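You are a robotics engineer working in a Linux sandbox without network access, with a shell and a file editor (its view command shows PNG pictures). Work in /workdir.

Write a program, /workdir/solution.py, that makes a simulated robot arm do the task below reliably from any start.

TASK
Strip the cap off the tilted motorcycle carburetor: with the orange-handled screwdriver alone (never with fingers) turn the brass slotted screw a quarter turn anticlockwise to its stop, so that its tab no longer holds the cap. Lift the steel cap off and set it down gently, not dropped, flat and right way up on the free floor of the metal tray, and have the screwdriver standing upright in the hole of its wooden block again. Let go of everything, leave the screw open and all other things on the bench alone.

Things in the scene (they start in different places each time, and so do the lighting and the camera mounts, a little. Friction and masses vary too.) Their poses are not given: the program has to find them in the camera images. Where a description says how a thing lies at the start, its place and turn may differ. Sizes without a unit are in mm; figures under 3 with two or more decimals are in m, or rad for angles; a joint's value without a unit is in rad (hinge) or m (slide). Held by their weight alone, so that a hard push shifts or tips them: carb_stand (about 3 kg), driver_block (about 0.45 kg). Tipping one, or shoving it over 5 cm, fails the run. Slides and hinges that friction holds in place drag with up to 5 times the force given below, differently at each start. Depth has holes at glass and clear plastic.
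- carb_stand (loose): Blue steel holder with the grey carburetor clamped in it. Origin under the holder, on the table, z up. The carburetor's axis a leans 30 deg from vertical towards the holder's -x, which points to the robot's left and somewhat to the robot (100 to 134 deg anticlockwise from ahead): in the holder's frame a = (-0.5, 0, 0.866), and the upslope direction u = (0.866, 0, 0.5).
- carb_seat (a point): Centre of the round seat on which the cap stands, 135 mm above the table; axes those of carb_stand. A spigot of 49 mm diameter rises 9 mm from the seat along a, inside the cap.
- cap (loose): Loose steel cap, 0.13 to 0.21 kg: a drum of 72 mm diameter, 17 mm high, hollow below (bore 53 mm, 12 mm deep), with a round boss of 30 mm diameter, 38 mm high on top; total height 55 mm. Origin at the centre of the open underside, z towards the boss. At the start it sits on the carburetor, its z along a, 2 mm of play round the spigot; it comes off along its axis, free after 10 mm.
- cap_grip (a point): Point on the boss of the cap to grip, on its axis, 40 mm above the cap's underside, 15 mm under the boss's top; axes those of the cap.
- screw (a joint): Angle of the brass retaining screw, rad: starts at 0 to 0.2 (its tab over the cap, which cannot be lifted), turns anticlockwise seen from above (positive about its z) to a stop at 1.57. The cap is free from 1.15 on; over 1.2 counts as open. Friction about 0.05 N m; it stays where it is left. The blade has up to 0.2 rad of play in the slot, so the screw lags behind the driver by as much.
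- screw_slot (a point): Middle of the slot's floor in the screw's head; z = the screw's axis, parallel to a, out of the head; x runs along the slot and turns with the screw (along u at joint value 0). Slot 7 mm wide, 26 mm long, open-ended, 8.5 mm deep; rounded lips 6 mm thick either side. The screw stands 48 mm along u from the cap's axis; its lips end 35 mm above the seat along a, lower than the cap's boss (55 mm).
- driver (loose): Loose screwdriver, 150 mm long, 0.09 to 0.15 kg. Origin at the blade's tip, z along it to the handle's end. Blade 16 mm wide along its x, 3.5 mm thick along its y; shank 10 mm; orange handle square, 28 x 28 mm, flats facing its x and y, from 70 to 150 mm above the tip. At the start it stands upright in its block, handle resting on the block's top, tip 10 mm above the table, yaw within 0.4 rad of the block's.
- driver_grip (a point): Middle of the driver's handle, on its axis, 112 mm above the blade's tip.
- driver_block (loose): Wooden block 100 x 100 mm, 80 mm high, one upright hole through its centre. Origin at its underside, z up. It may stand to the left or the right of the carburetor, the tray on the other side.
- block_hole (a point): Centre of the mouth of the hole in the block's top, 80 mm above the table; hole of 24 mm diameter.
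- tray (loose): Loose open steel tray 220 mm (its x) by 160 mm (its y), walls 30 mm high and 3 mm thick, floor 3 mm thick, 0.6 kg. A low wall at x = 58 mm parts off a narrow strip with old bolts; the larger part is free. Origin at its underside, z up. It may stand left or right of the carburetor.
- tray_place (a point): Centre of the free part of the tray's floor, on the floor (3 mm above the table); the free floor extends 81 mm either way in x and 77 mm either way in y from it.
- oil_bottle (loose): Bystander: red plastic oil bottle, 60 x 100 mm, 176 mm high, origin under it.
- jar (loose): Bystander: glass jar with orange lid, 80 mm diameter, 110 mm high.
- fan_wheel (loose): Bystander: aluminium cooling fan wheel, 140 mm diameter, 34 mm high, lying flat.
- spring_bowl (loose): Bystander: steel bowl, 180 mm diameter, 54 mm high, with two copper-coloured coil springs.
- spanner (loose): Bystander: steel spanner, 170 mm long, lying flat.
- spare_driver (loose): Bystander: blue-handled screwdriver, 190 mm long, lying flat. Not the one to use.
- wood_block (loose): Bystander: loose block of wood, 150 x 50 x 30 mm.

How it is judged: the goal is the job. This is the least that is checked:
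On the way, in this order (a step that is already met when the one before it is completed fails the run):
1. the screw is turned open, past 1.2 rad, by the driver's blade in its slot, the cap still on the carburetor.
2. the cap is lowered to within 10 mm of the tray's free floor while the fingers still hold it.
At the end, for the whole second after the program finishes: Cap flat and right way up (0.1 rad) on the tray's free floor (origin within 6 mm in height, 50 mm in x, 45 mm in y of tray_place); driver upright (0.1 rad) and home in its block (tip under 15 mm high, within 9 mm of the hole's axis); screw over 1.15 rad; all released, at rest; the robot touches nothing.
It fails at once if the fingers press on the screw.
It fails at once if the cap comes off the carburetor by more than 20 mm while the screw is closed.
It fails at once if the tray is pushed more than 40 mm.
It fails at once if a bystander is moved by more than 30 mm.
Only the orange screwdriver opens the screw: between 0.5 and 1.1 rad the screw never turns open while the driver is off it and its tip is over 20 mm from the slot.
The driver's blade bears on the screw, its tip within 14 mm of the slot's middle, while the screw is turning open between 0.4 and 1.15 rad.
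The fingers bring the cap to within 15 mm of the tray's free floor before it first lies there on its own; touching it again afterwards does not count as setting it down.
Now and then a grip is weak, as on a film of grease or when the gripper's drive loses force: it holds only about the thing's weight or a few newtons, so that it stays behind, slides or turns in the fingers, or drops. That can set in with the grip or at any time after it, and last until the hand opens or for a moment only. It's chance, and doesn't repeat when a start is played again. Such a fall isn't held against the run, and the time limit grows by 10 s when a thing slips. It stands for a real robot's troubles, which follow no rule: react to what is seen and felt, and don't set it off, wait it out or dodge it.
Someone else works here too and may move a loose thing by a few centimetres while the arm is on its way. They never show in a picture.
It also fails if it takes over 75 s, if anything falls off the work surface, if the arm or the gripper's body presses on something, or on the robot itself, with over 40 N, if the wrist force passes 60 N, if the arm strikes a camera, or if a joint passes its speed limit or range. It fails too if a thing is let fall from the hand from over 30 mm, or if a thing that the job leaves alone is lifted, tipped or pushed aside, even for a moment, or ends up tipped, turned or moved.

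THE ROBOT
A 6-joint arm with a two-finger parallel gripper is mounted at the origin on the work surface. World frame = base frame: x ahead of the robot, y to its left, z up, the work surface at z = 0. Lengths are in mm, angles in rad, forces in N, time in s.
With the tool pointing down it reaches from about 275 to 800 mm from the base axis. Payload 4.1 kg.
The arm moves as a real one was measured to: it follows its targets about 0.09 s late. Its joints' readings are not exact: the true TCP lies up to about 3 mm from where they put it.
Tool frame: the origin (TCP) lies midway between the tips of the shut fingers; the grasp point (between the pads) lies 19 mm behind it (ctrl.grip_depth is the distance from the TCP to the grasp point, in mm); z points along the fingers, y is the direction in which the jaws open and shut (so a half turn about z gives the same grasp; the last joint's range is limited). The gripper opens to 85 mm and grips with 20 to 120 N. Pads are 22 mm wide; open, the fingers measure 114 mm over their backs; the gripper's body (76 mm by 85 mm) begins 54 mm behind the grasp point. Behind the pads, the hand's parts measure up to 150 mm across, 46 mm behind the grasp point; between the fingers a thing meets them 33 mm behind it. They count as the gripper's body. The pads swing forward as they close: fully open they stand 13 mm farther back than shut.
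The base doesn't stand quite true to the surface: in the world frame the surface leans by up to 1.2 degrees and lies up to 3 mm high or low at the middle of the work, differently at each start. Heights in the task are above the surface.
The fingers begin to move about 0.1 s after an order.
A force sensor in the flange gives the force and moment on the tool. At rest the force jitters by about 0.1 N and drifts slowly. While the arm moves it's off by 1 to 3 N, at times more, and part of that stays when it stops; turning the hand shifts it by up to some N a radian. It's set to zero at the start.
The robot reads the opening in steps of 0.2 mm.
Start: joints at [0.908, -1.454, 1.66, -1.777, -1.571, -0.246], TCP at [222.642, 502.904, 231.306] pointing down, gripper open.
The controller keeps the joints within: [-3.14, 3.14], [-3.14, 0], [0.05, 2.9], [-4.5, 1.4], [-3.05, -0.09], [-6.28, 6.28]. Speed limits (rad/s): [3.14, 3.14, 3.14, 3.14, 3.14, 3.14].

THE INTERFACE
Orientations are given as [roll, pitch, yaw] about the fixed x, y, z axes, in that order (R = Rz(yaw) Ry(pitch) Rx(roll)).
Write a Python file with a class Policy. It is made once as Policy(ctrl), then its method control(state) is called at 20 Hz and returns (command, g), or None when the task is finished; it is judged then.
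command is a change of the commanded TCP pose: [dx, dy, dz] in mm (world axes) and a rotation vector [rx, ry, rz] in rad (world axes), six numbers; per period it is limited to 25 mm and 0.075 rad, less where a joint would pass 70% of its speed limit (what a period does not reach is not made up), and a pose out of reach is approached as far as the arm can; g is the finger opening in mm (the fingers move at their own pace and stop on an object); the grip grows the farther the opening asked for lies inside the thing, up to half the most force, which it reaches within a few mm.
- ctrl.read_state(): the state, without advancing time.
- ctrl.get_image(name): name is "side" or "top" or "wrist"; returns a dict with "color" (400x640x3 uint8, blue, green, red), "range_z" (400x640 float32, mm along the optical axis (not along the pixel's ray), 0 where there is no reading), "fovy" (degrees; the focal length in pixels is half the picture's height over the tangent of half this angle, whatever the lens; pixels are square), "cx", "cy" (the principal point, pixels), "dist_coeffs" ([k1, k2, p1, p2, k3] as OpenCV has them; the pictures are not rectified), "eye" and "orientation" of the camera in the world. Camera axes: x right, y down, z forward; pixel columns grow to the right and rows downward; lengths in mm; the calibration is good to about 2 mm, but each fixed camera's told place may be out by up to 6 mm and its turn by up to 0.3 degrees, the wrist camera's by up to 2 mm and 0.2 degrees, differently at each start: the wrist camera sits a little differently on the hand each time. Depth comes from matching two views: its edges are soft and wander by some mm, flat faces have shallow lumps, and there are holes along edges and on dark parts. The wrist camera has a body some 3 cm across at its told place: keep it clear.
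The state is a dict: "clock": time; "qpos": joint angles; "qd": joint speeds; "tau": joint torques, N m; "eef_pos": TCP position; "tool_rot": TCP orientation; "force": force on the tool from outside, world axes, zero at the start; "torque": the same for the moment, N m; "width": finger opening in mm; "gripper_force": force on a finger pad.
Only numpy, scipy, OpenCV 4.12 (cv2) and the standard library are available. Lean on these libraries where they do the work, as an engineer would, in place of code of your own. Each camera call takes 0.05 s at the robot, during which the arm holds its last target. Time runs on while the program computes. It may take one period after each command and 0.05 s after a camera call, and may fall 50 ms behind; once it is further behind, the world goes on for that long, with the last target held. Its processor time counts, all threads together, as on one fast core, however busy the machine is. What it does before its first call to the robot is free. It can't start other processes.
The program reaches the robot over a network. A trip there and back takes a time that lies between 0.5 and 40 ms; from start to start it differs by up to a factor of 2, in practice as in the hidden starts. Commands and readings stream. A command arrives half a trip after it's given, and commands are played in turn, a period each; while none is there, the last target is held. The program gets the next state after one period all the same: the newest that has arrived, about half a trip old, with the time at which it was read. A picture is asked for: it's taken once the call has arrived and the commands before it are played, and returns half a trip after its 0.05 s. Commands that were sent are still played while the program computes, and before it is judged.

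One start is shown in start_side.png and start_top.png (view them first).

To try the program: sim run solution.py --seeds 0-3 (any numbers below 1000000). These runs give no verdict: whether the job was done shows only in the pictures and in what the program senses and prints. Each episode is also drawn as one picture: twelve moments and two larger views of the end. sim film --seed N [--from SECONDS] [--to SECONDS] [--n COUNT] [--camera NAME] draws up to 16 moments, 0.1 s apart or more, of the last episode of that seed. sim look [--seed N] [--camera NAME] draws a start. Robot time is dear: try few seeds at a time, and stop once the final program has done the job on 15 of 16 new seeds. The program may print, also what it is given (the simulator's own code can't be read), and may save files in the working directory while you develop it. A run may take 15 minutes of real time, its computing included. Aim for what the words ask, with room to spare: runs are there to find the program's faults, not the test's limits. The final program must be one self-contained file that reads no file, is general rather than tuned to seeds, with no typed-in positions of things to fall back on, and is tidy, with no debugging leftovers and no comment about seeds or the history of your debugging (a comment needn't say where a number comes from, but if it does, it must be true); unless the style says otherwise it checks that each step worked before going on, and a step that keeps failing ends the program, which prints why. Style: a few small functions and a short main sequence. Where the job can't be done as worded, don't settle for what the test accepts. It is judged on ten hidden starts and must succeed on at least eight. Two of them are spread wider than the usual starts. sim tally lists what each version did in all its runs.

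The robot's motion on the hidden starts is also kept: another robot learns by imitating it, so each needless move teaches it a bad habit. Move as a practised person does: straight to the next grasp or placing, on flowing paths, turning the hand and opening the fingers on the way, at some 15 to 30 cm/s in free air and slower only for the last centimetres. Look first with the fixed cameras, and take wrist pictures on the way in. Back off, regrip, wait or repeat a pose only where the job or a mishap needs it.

View /workdir/start_side.png

View /workdir/start_top.png

```bash
cd /workdir; ls -la; sim --help; sim run --help; sim look --help; sim film --help; nproc; python3 -c "import numpy,scipy,cv2;print(numpy.__version__,scipy.__version__,cv2.__version__)"
```

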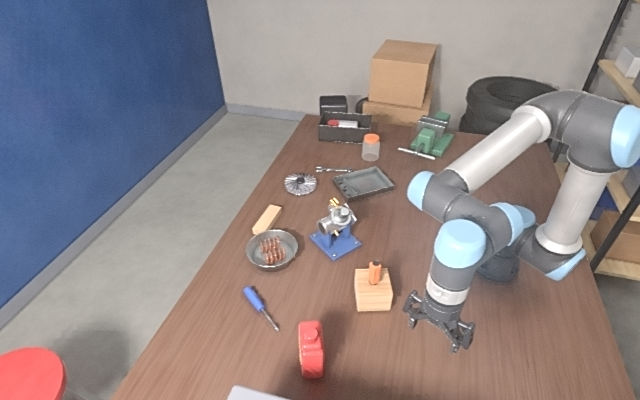

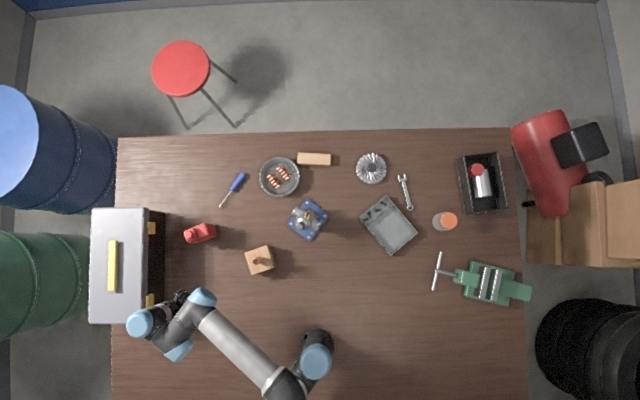

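```text
total 676
drwxr-xr-x  3 agent agent   4096 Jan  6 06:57 .
drwxr-xr-x 23 root  root    4096 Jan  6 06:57 ..
drwxr-xr-x  2 agent agent   4096 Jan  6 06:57 pics
-rw-r--r--  1 agent agent 340869 Jan  1  1970 start_side.png
-rw-r--r--  1 agent agent 332454 Jan  1  1970 start_top.png
usage: sim [-h] {run,look,film,tally} ...

positional arguments:
  {run,look,film,tally}

options:
  -h, --help            show this help message and exit
usage: sim run [-h] [--seeds SEEDS] [--film] program

positional arguments:
  program

options:
  -h, --help     show this help message and exit
  --seeds SEEDS
  --film
usage: sim look [-h] [--seed SEED] [--camera CAMERA]

options:
  -h, --help       show this help message and exit
  --seed SEED
  --camera CAMERA
usage: sim film [-h] [--seed SEED] [--from START] [--to STOP] [--n N]
                [--camera CAMERA]

options:
  -h, --help       show this help message and exit
  --seed SEED
  --from START
  --to STOP
  --n N
  --camera CAMERA
4
2.3.5 1.16.1 4.12.0
```

```bash
cd /workdir; mkdir -p data; cat > grab.py <<'E'
import numpy as np, pickle, time, os
class Policy:
    def __init__(s, ctrl):
        s.c=ctrl
        print([a for a in dir(ctrl) if not a.startswith('_')], ctrl.grip_depth)
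    def control(s, st):
        d={'st':st}
        for n in ('top','side','wrist'):
            d[n]=s.c.get_image(n)
            print(n,{k:v for k,v in d[n].items() if k not in('color','range_z')})
        print(st)
        i=len(os.listdir('/workdir/data'))
        pickle.dump(d,open('/workdir/data/g%d.pkl'%i,'wb'))
        return None
E
sim run grab.py --seeds 0-1; ls data pics; sim tally
```

```text
seed 0: ran (1.6 s, 0.06 s of it while the program computed)
  peaks (forces smoothed over 0.04 s; joint_speed as a share of its limit): {'wrist_N': 0.03, 'joint_speed': 0.0}
  printed:
    ['MotionError', 'get_image', 'grip_depth', 'read_state'] 18.700000000000003
    top {'fovy': 61.94207123992514, 'cx': 320.85827137458506, 'cy': 203.82097996122627, 'dist_coeffs': array([-0.06567263,  0.        ,  0.        ,  0.        ,  0.        ]), 'eye': array([ 443.23896676,  -67.07330381, 1520.7068162 ]), 'orientation': array([-3.01462178,  0.00986657, -1.57813139])}
    side {'fovy': 55.608397807768426, 'cx': 324.20572234147505, 'cy': 204.5203129584223, 'dist_coeffs': array([-0.00586215,  0.        ,  0.        ,  0.        ,  0.        ]), 'eye': array([325.56285286, 985.59145002, 981.36413474]), 'orientation': array([-2.24126284, -0.01328378, -2.85363204])}
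    wrist {'fovy': 67.28010524813946, 'cx': 319.0770613270538, 'cy': 201.3781367317326, 'dist_coeffs': array([-0.0262335,  0.       ,  0.       ,  0.       ,  0.       ]), 'eye': array([248.70586077, 577.53730154, 373.78589329]), 'orientation': array([ 2.82820549e+00, -4.45828801e-04, -4.16785447e-01])}
    {'clock': 0.0, 'qpos': array([ 0.907884, -1.453512,  1.660032, -1.777296, -1.5708  , -0.246132]), 'qd': array([ 1.07617278e-03, -3.70335784e-04, -1.52572428e-03, -1.01569088e-03,
           -1.63000523e-03, -5.48747475e-05]), 'tau': array([-6.83805793e-02, -2.82473290e+01, -2.26133488e+01, -2.50383052e+00,
           -1.59622630e-02,  2.08173441e-03]), 'eef_pos': array([222.64158673, 502.88966681, 231.29665076]), 'tool_rot': array([-3.14159126e+00,  2.06091810e-05,  1.15401600e+00]), 'force': array([0., 0., 0.]), 'torque': array([-7.81701398e-05, -1.09987884e-03,  6.65328149e-04]), 'gripper_force': 0.0, 'width': 85.34}
seed 1: ran (1.54 s)
  peaks (forces smoothed over 0.04 s; joint_speed as a share of its limit): {'wrist_N': 0.02, 'joint_speed': 0.0}
  printed:
    ['MotionError', 'get_image', 'grip_depth', 'read_state'] 18.700000000000003
    top {'fovy': 61.94207123992514, 'cx': 320.85827137458506, 'cy': 203.82097996122627, 'dist_coeffs': array([-0.06567263,  0.        ,  0.        ,  0.        ,  0.        ]), 'eye': array([ 450.73049974,  -37.88256864, 1541.99145719]), 'orientation': array([-3.02353239e+00,  2.79166344e-03, -1.59087603e+00])}
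    side {'fovy': 55.608397807768426, 'cx': 324.20572234147505, 'cy': 204.5203129584223, 'dist_coeffs': array([-0.00586215,  0.        ,  0.        ,  0.        ,  0.        ]), 'eye': array([ 341.07822371, 1011.85780333,  984.8642754 ]), 'orientation': array([-2.23945339e+00,  5.62540941e-04, -2.88314271e+00])}
    wrist {'fovy': 67.28010524813946, 'cx': 319.0770613270538, 'cy': 201.3781367317326, 'dist_coeffs': array([-0.0262335,  0.       ,  0.       ,  0.       ,  0.       ]), 'eye': array([248.7056788 , 577.53737132, 373.78600216]), 'orientation': array([ 2.82820546e+00, -4.45853680e-04, -4.16785542e-01])}
    {'clock': 0.0, 'qpos': array([ 0.907908, -1.453488,  1.660008, -1.777308, -1.5708  , -0.246096]), 'qd': array([-0.00017676,  0.00034796, -0.00141255, -0.00024016,  0.0019327 ,
            0.00157677]), 'tau': array([-5.32861349e-01, -2.74892957e+01, -2.27254749e+01, -2.53513597e+00,
           -1.87101562e-02,  4.87393719e-03]), 'eef_pos': array([222.63777023, 502.90558064, 231.29665703]), 'tool_rot': array([3.14159112e+00, 8.97078027e-06, 1.15400400e+00]), 'force': array([0., 0., 0.]), 'torque': array([0.01274822, 0.00849832, 0.00480367]), 'gripper_force': 0.0, 'width': 85.34}
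2 run
data:
g0.pkl
g1.pkl

pics:
version 1, grab.py: 2 runs, on seeds 0-1; peak wrist force 0 N, highest fall 0 mm, largest shift of a thing to be left alone 0 mm
The program as it stands hasn't run.
```

```bash
cd /workdir; cat > v.py <<'E'
import pickle,cv2,numpy as np
from scipy.spatial.transform import Rotation as Rot
d=pickle.load(open('data/g0.pkl','rb'))
st=d['st'];R=Rot.from_euler('xyz',st['tool_rot']).as_matrix()
w=d['wrist'];Rc=Rot.from_euler('xyz',w['orientation']).as_matrix()
print(R.T@(w['eye']-st['eef_pos']));print(R.T@Rc)
def dep(im,lo,hi):
    z=im['range_z'];c=cv2.applyColorMap(np.clip((z-lo)/(hi-lo)*255,0,255).astype('u1'),cv2.COLORMAP_TURBO);c[z==0]=0;return c
t=d['top'];s=d['side']
a=np.hstack([cv2.resize(x[170:290,230:430],None,fx=4,fy=4,interpolation=cv2.INTER_CUBIC) for x in(t['color'],dep(t,1330,1560))])
b=np.hstack([cv2.resize(x[160:320,250:450],None,fx=4,fy=4,interpolation=cv2.INTER_CUBIC) for x in(s['color'],dep(s,1000,1600))])
c=np.hstack([w['color'],dep(w,100,600),np.zeros((400,320,3),'u1')])
cv2.imwrite('o.png',np.vstack([a,b,c]))
E
python3 v.py; sim look --seed 2 --camera top;  sim look --seed 3 --camera side; ls pics
```

View /workdir/o.png

```text
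[  78.79450684   -6.3766373  -142.49006176]
[[ 6.78120848e-06 -9.51297583e-01 -3.08274080e-01]
 [ 9.99999901e-01 -1.30521319e-04  4.24770785e-04]
 [-4.44319761e-04 -3.08274053e-01  9.51297488e-01]]
picture: /workdir/pics/look_1.png
picture: /workdir/pics/look_2.png
look_1.png
look_2.png
```

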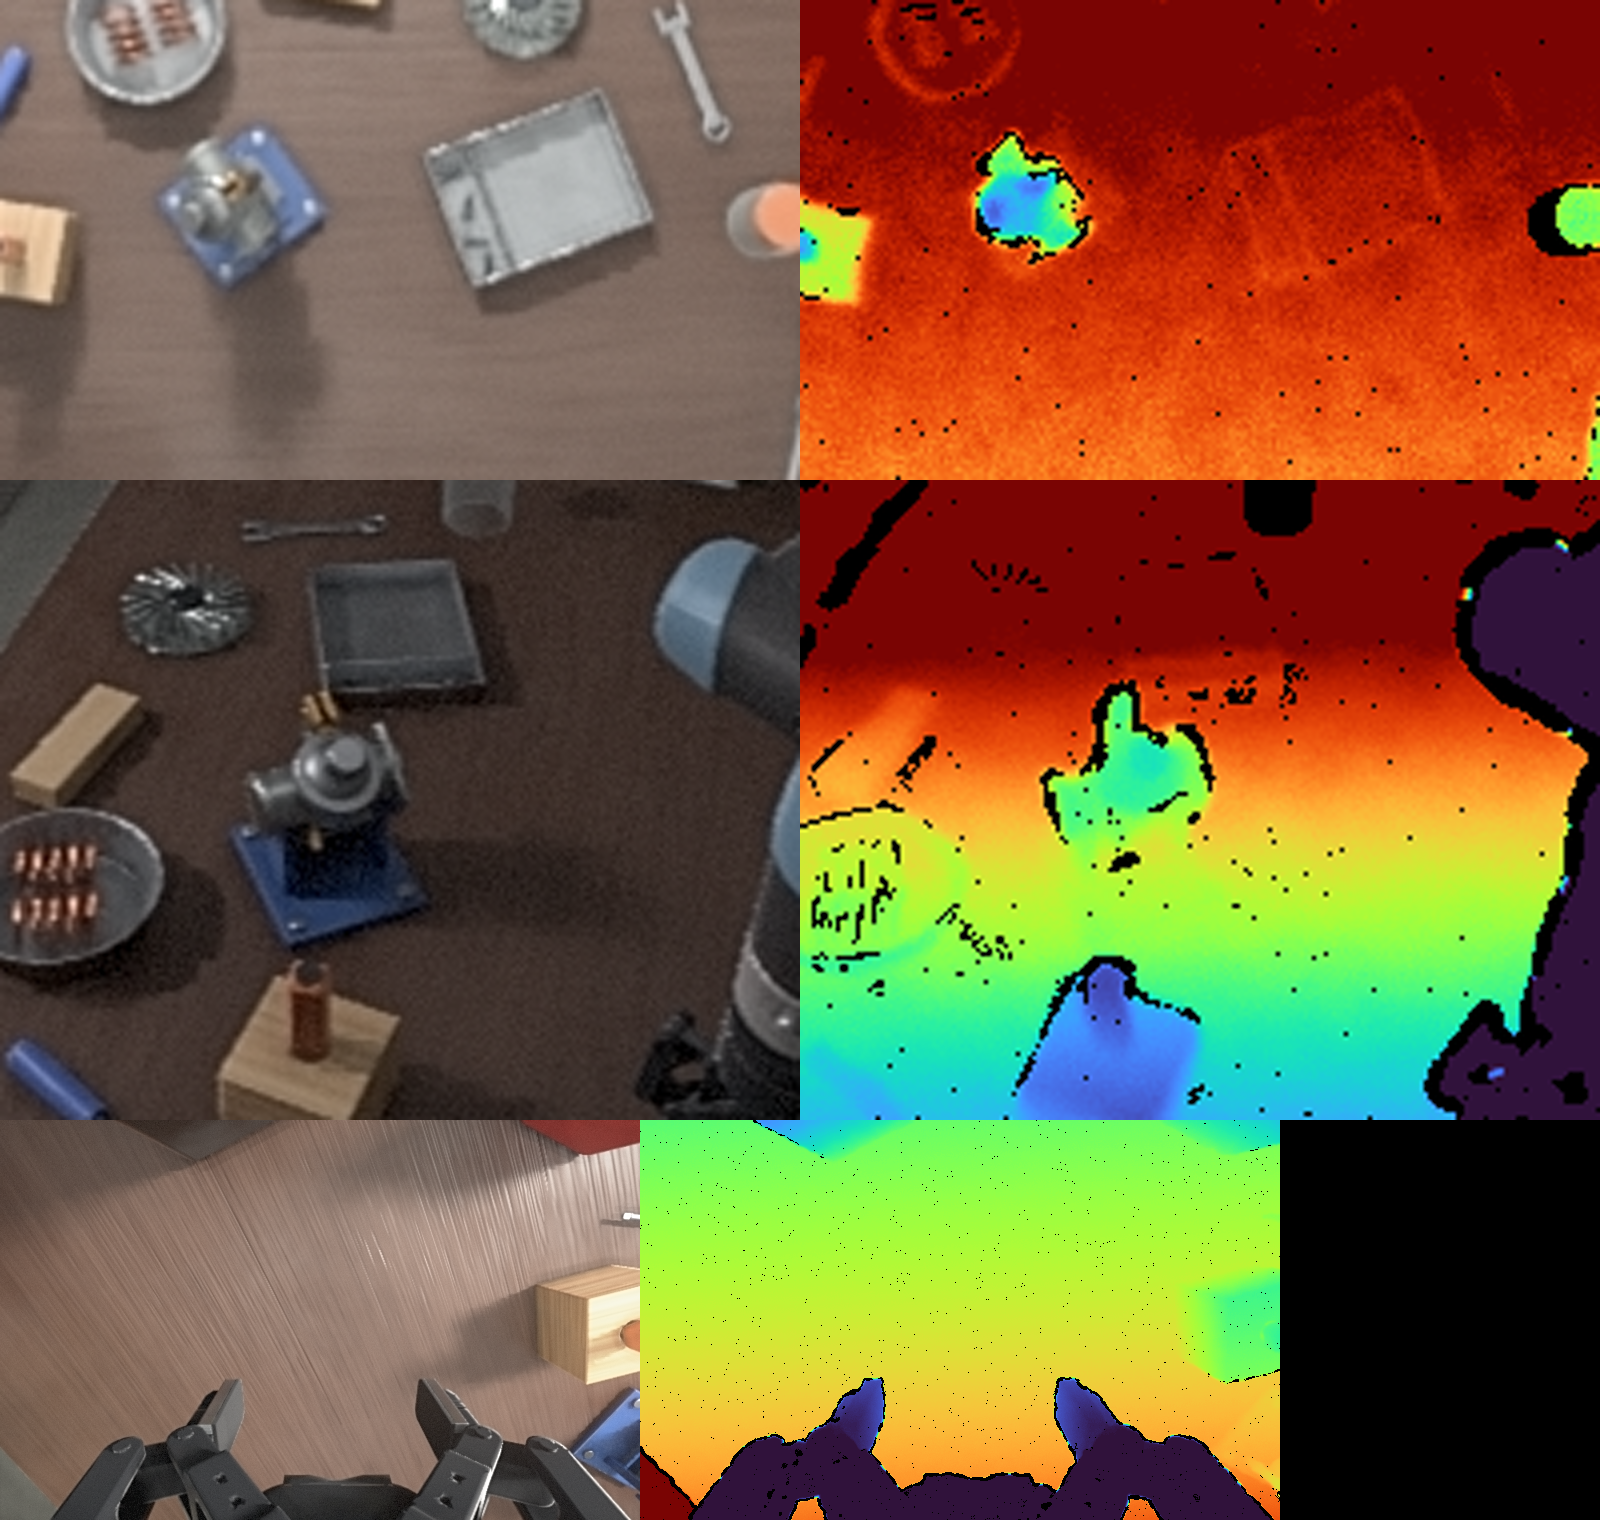

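```bash
cd /workdir; for s in 4 5 6 7 8 9 10 11 12 13 14 15; do sim look --seed $s --camera top; done >/dev/null; python3 -c "
import cv2,numpy as np
ims=[cv2.imread('pics/look_%d.png'%i) for i in range(3,15)]
print(ims[0].shape)
ims=[cv2.resize(i[110:330,160:480],None,fx=1.6,fy=1.6,interpolation=cv2.INTER_CUBIC) for i in ims]
cv2.imwrite('o.png',np.vstack([np.hstack(ims[i:i+3]) for i in range(0,12,3)]))"
```

View /workdir/o.png

```text
(400, 640, 3)
```

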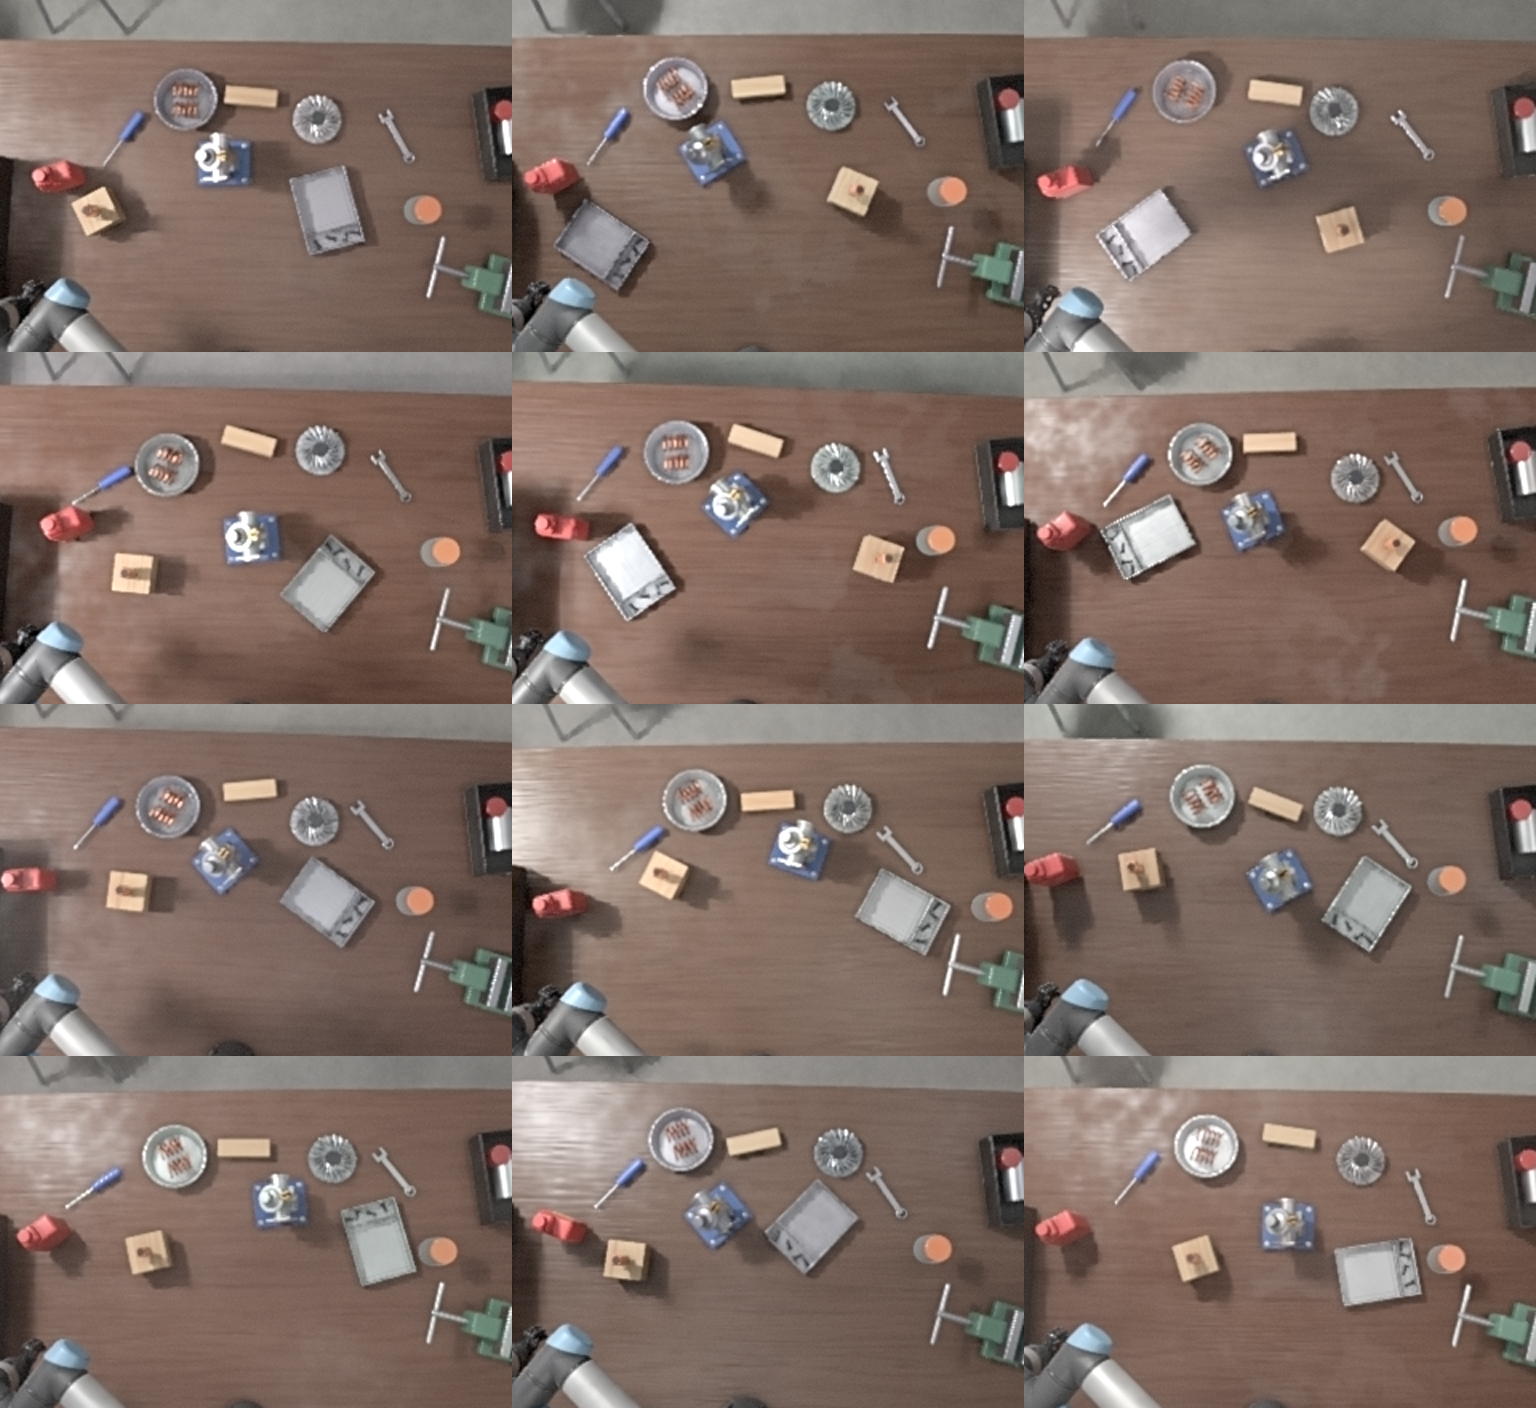

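```bash
cd /workdir; sim run grab.py --seeds 4-9 | grep seed; cat > v.py <<'E'
import pickle,cv2,numpy as np,glob
from scipy.spatial.transform import Rotation as Rot
def cloud(im):
    f=200/np.tan(np.radians(im['fovy'])/2);K=np.array([[f,0,im['cx']],[0,f,im['cy']],[0,0,1]])
    g=np.mgrid[:400,:640][::-1].reshape(2,-1).T.astype('f4')
    r=cv2.undistortPoints(g[:,None],K,im['dist_coeffs']).reshape(400,640,2);r=np.dstack([r,np.ones((400,640))])
    R=Rot.from_euler('xyz',im['orientation']).as_matrix()
    return (r*im['range_z'][...,None])@R.T+im['eye']
rows=[]
for i in range(0,8,2):
    d=pickle.load(open('data/g%d.pkl'%i,'rb'));t=d['top'];P=cloud(t)
    m=(t['range_z']>0)&(abs(P[...,2])<25)&(abs(P[...,0]-500)<300)&(abs(P[...,1])<500)
    for k in (15,8,6):
        A=np.c_[P[m][:,:2],np.ones(m.sum())];c=np.linalg.lstsq(A,P[m][:,2],rcond=None)[0]
        h=P[...,2]-P[...,:2]@c[:2]-c[2]; m&=abs(h)<k
    print(c,c@[500,0,1],h[m].std())
    hc=cv2.applyColorMap(np.clip((h+10)/60*255,0,255).astype('u1'),cv2.COLORMAP_TURBO);hc[t['range_z']==0]=0
    col=cv2.GaussianBlur(t['color'].astype('f4'),(0,0),.7)+1;red=(col[...,2]-col[...,0]/2-col[...,1]/2)/col.mean(2)
    rc=cv2.applyColorMap(np.clip((red+.2)/.8*255,0,255).astype('u1'),cv2.COLORMAP_TURBO)
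    rows.append(np.hstack([cv2.resize(x[130:320,170:470],None,fx=2,fy=2,interpolation=cv2.INTER_NEAREST) for x in(t['color'],hc,rc)]))
cv2.imwrite('o.png',np.vstack(rows))
E
python3 v.py
```

View /workdir/o.png

```text
seed 4: ran (1.58 s, 0.05 s of it while the program computed)
seed 5: ran (1.64 s, 0.12 s of it while the program computed)
seed 6: ran (1.54 s)
seed 7: ran (1.71 s, 0.14 s of it while the program computed)
seed 8: ran (1.54 s)
seed 9: ran (1.53 s)
[-1.37333210e-02  2.70419449e-03  4.75250567e+00] -2.1141548443150002 3.0641871805370178
[-1.15992424e-02 -1.00426778e-04  2.18609128e+01] 16.061291555549545 3.0598421362050243
[-6.98810300e-03 -4.92038188e-03  1.06590260e+01] 7.164974522838378 3.096325570926159
[-4.74117317e-03 -9.98717735e-04  6.56965855e+00] 4.199071959056002 3.1054057698800634
```

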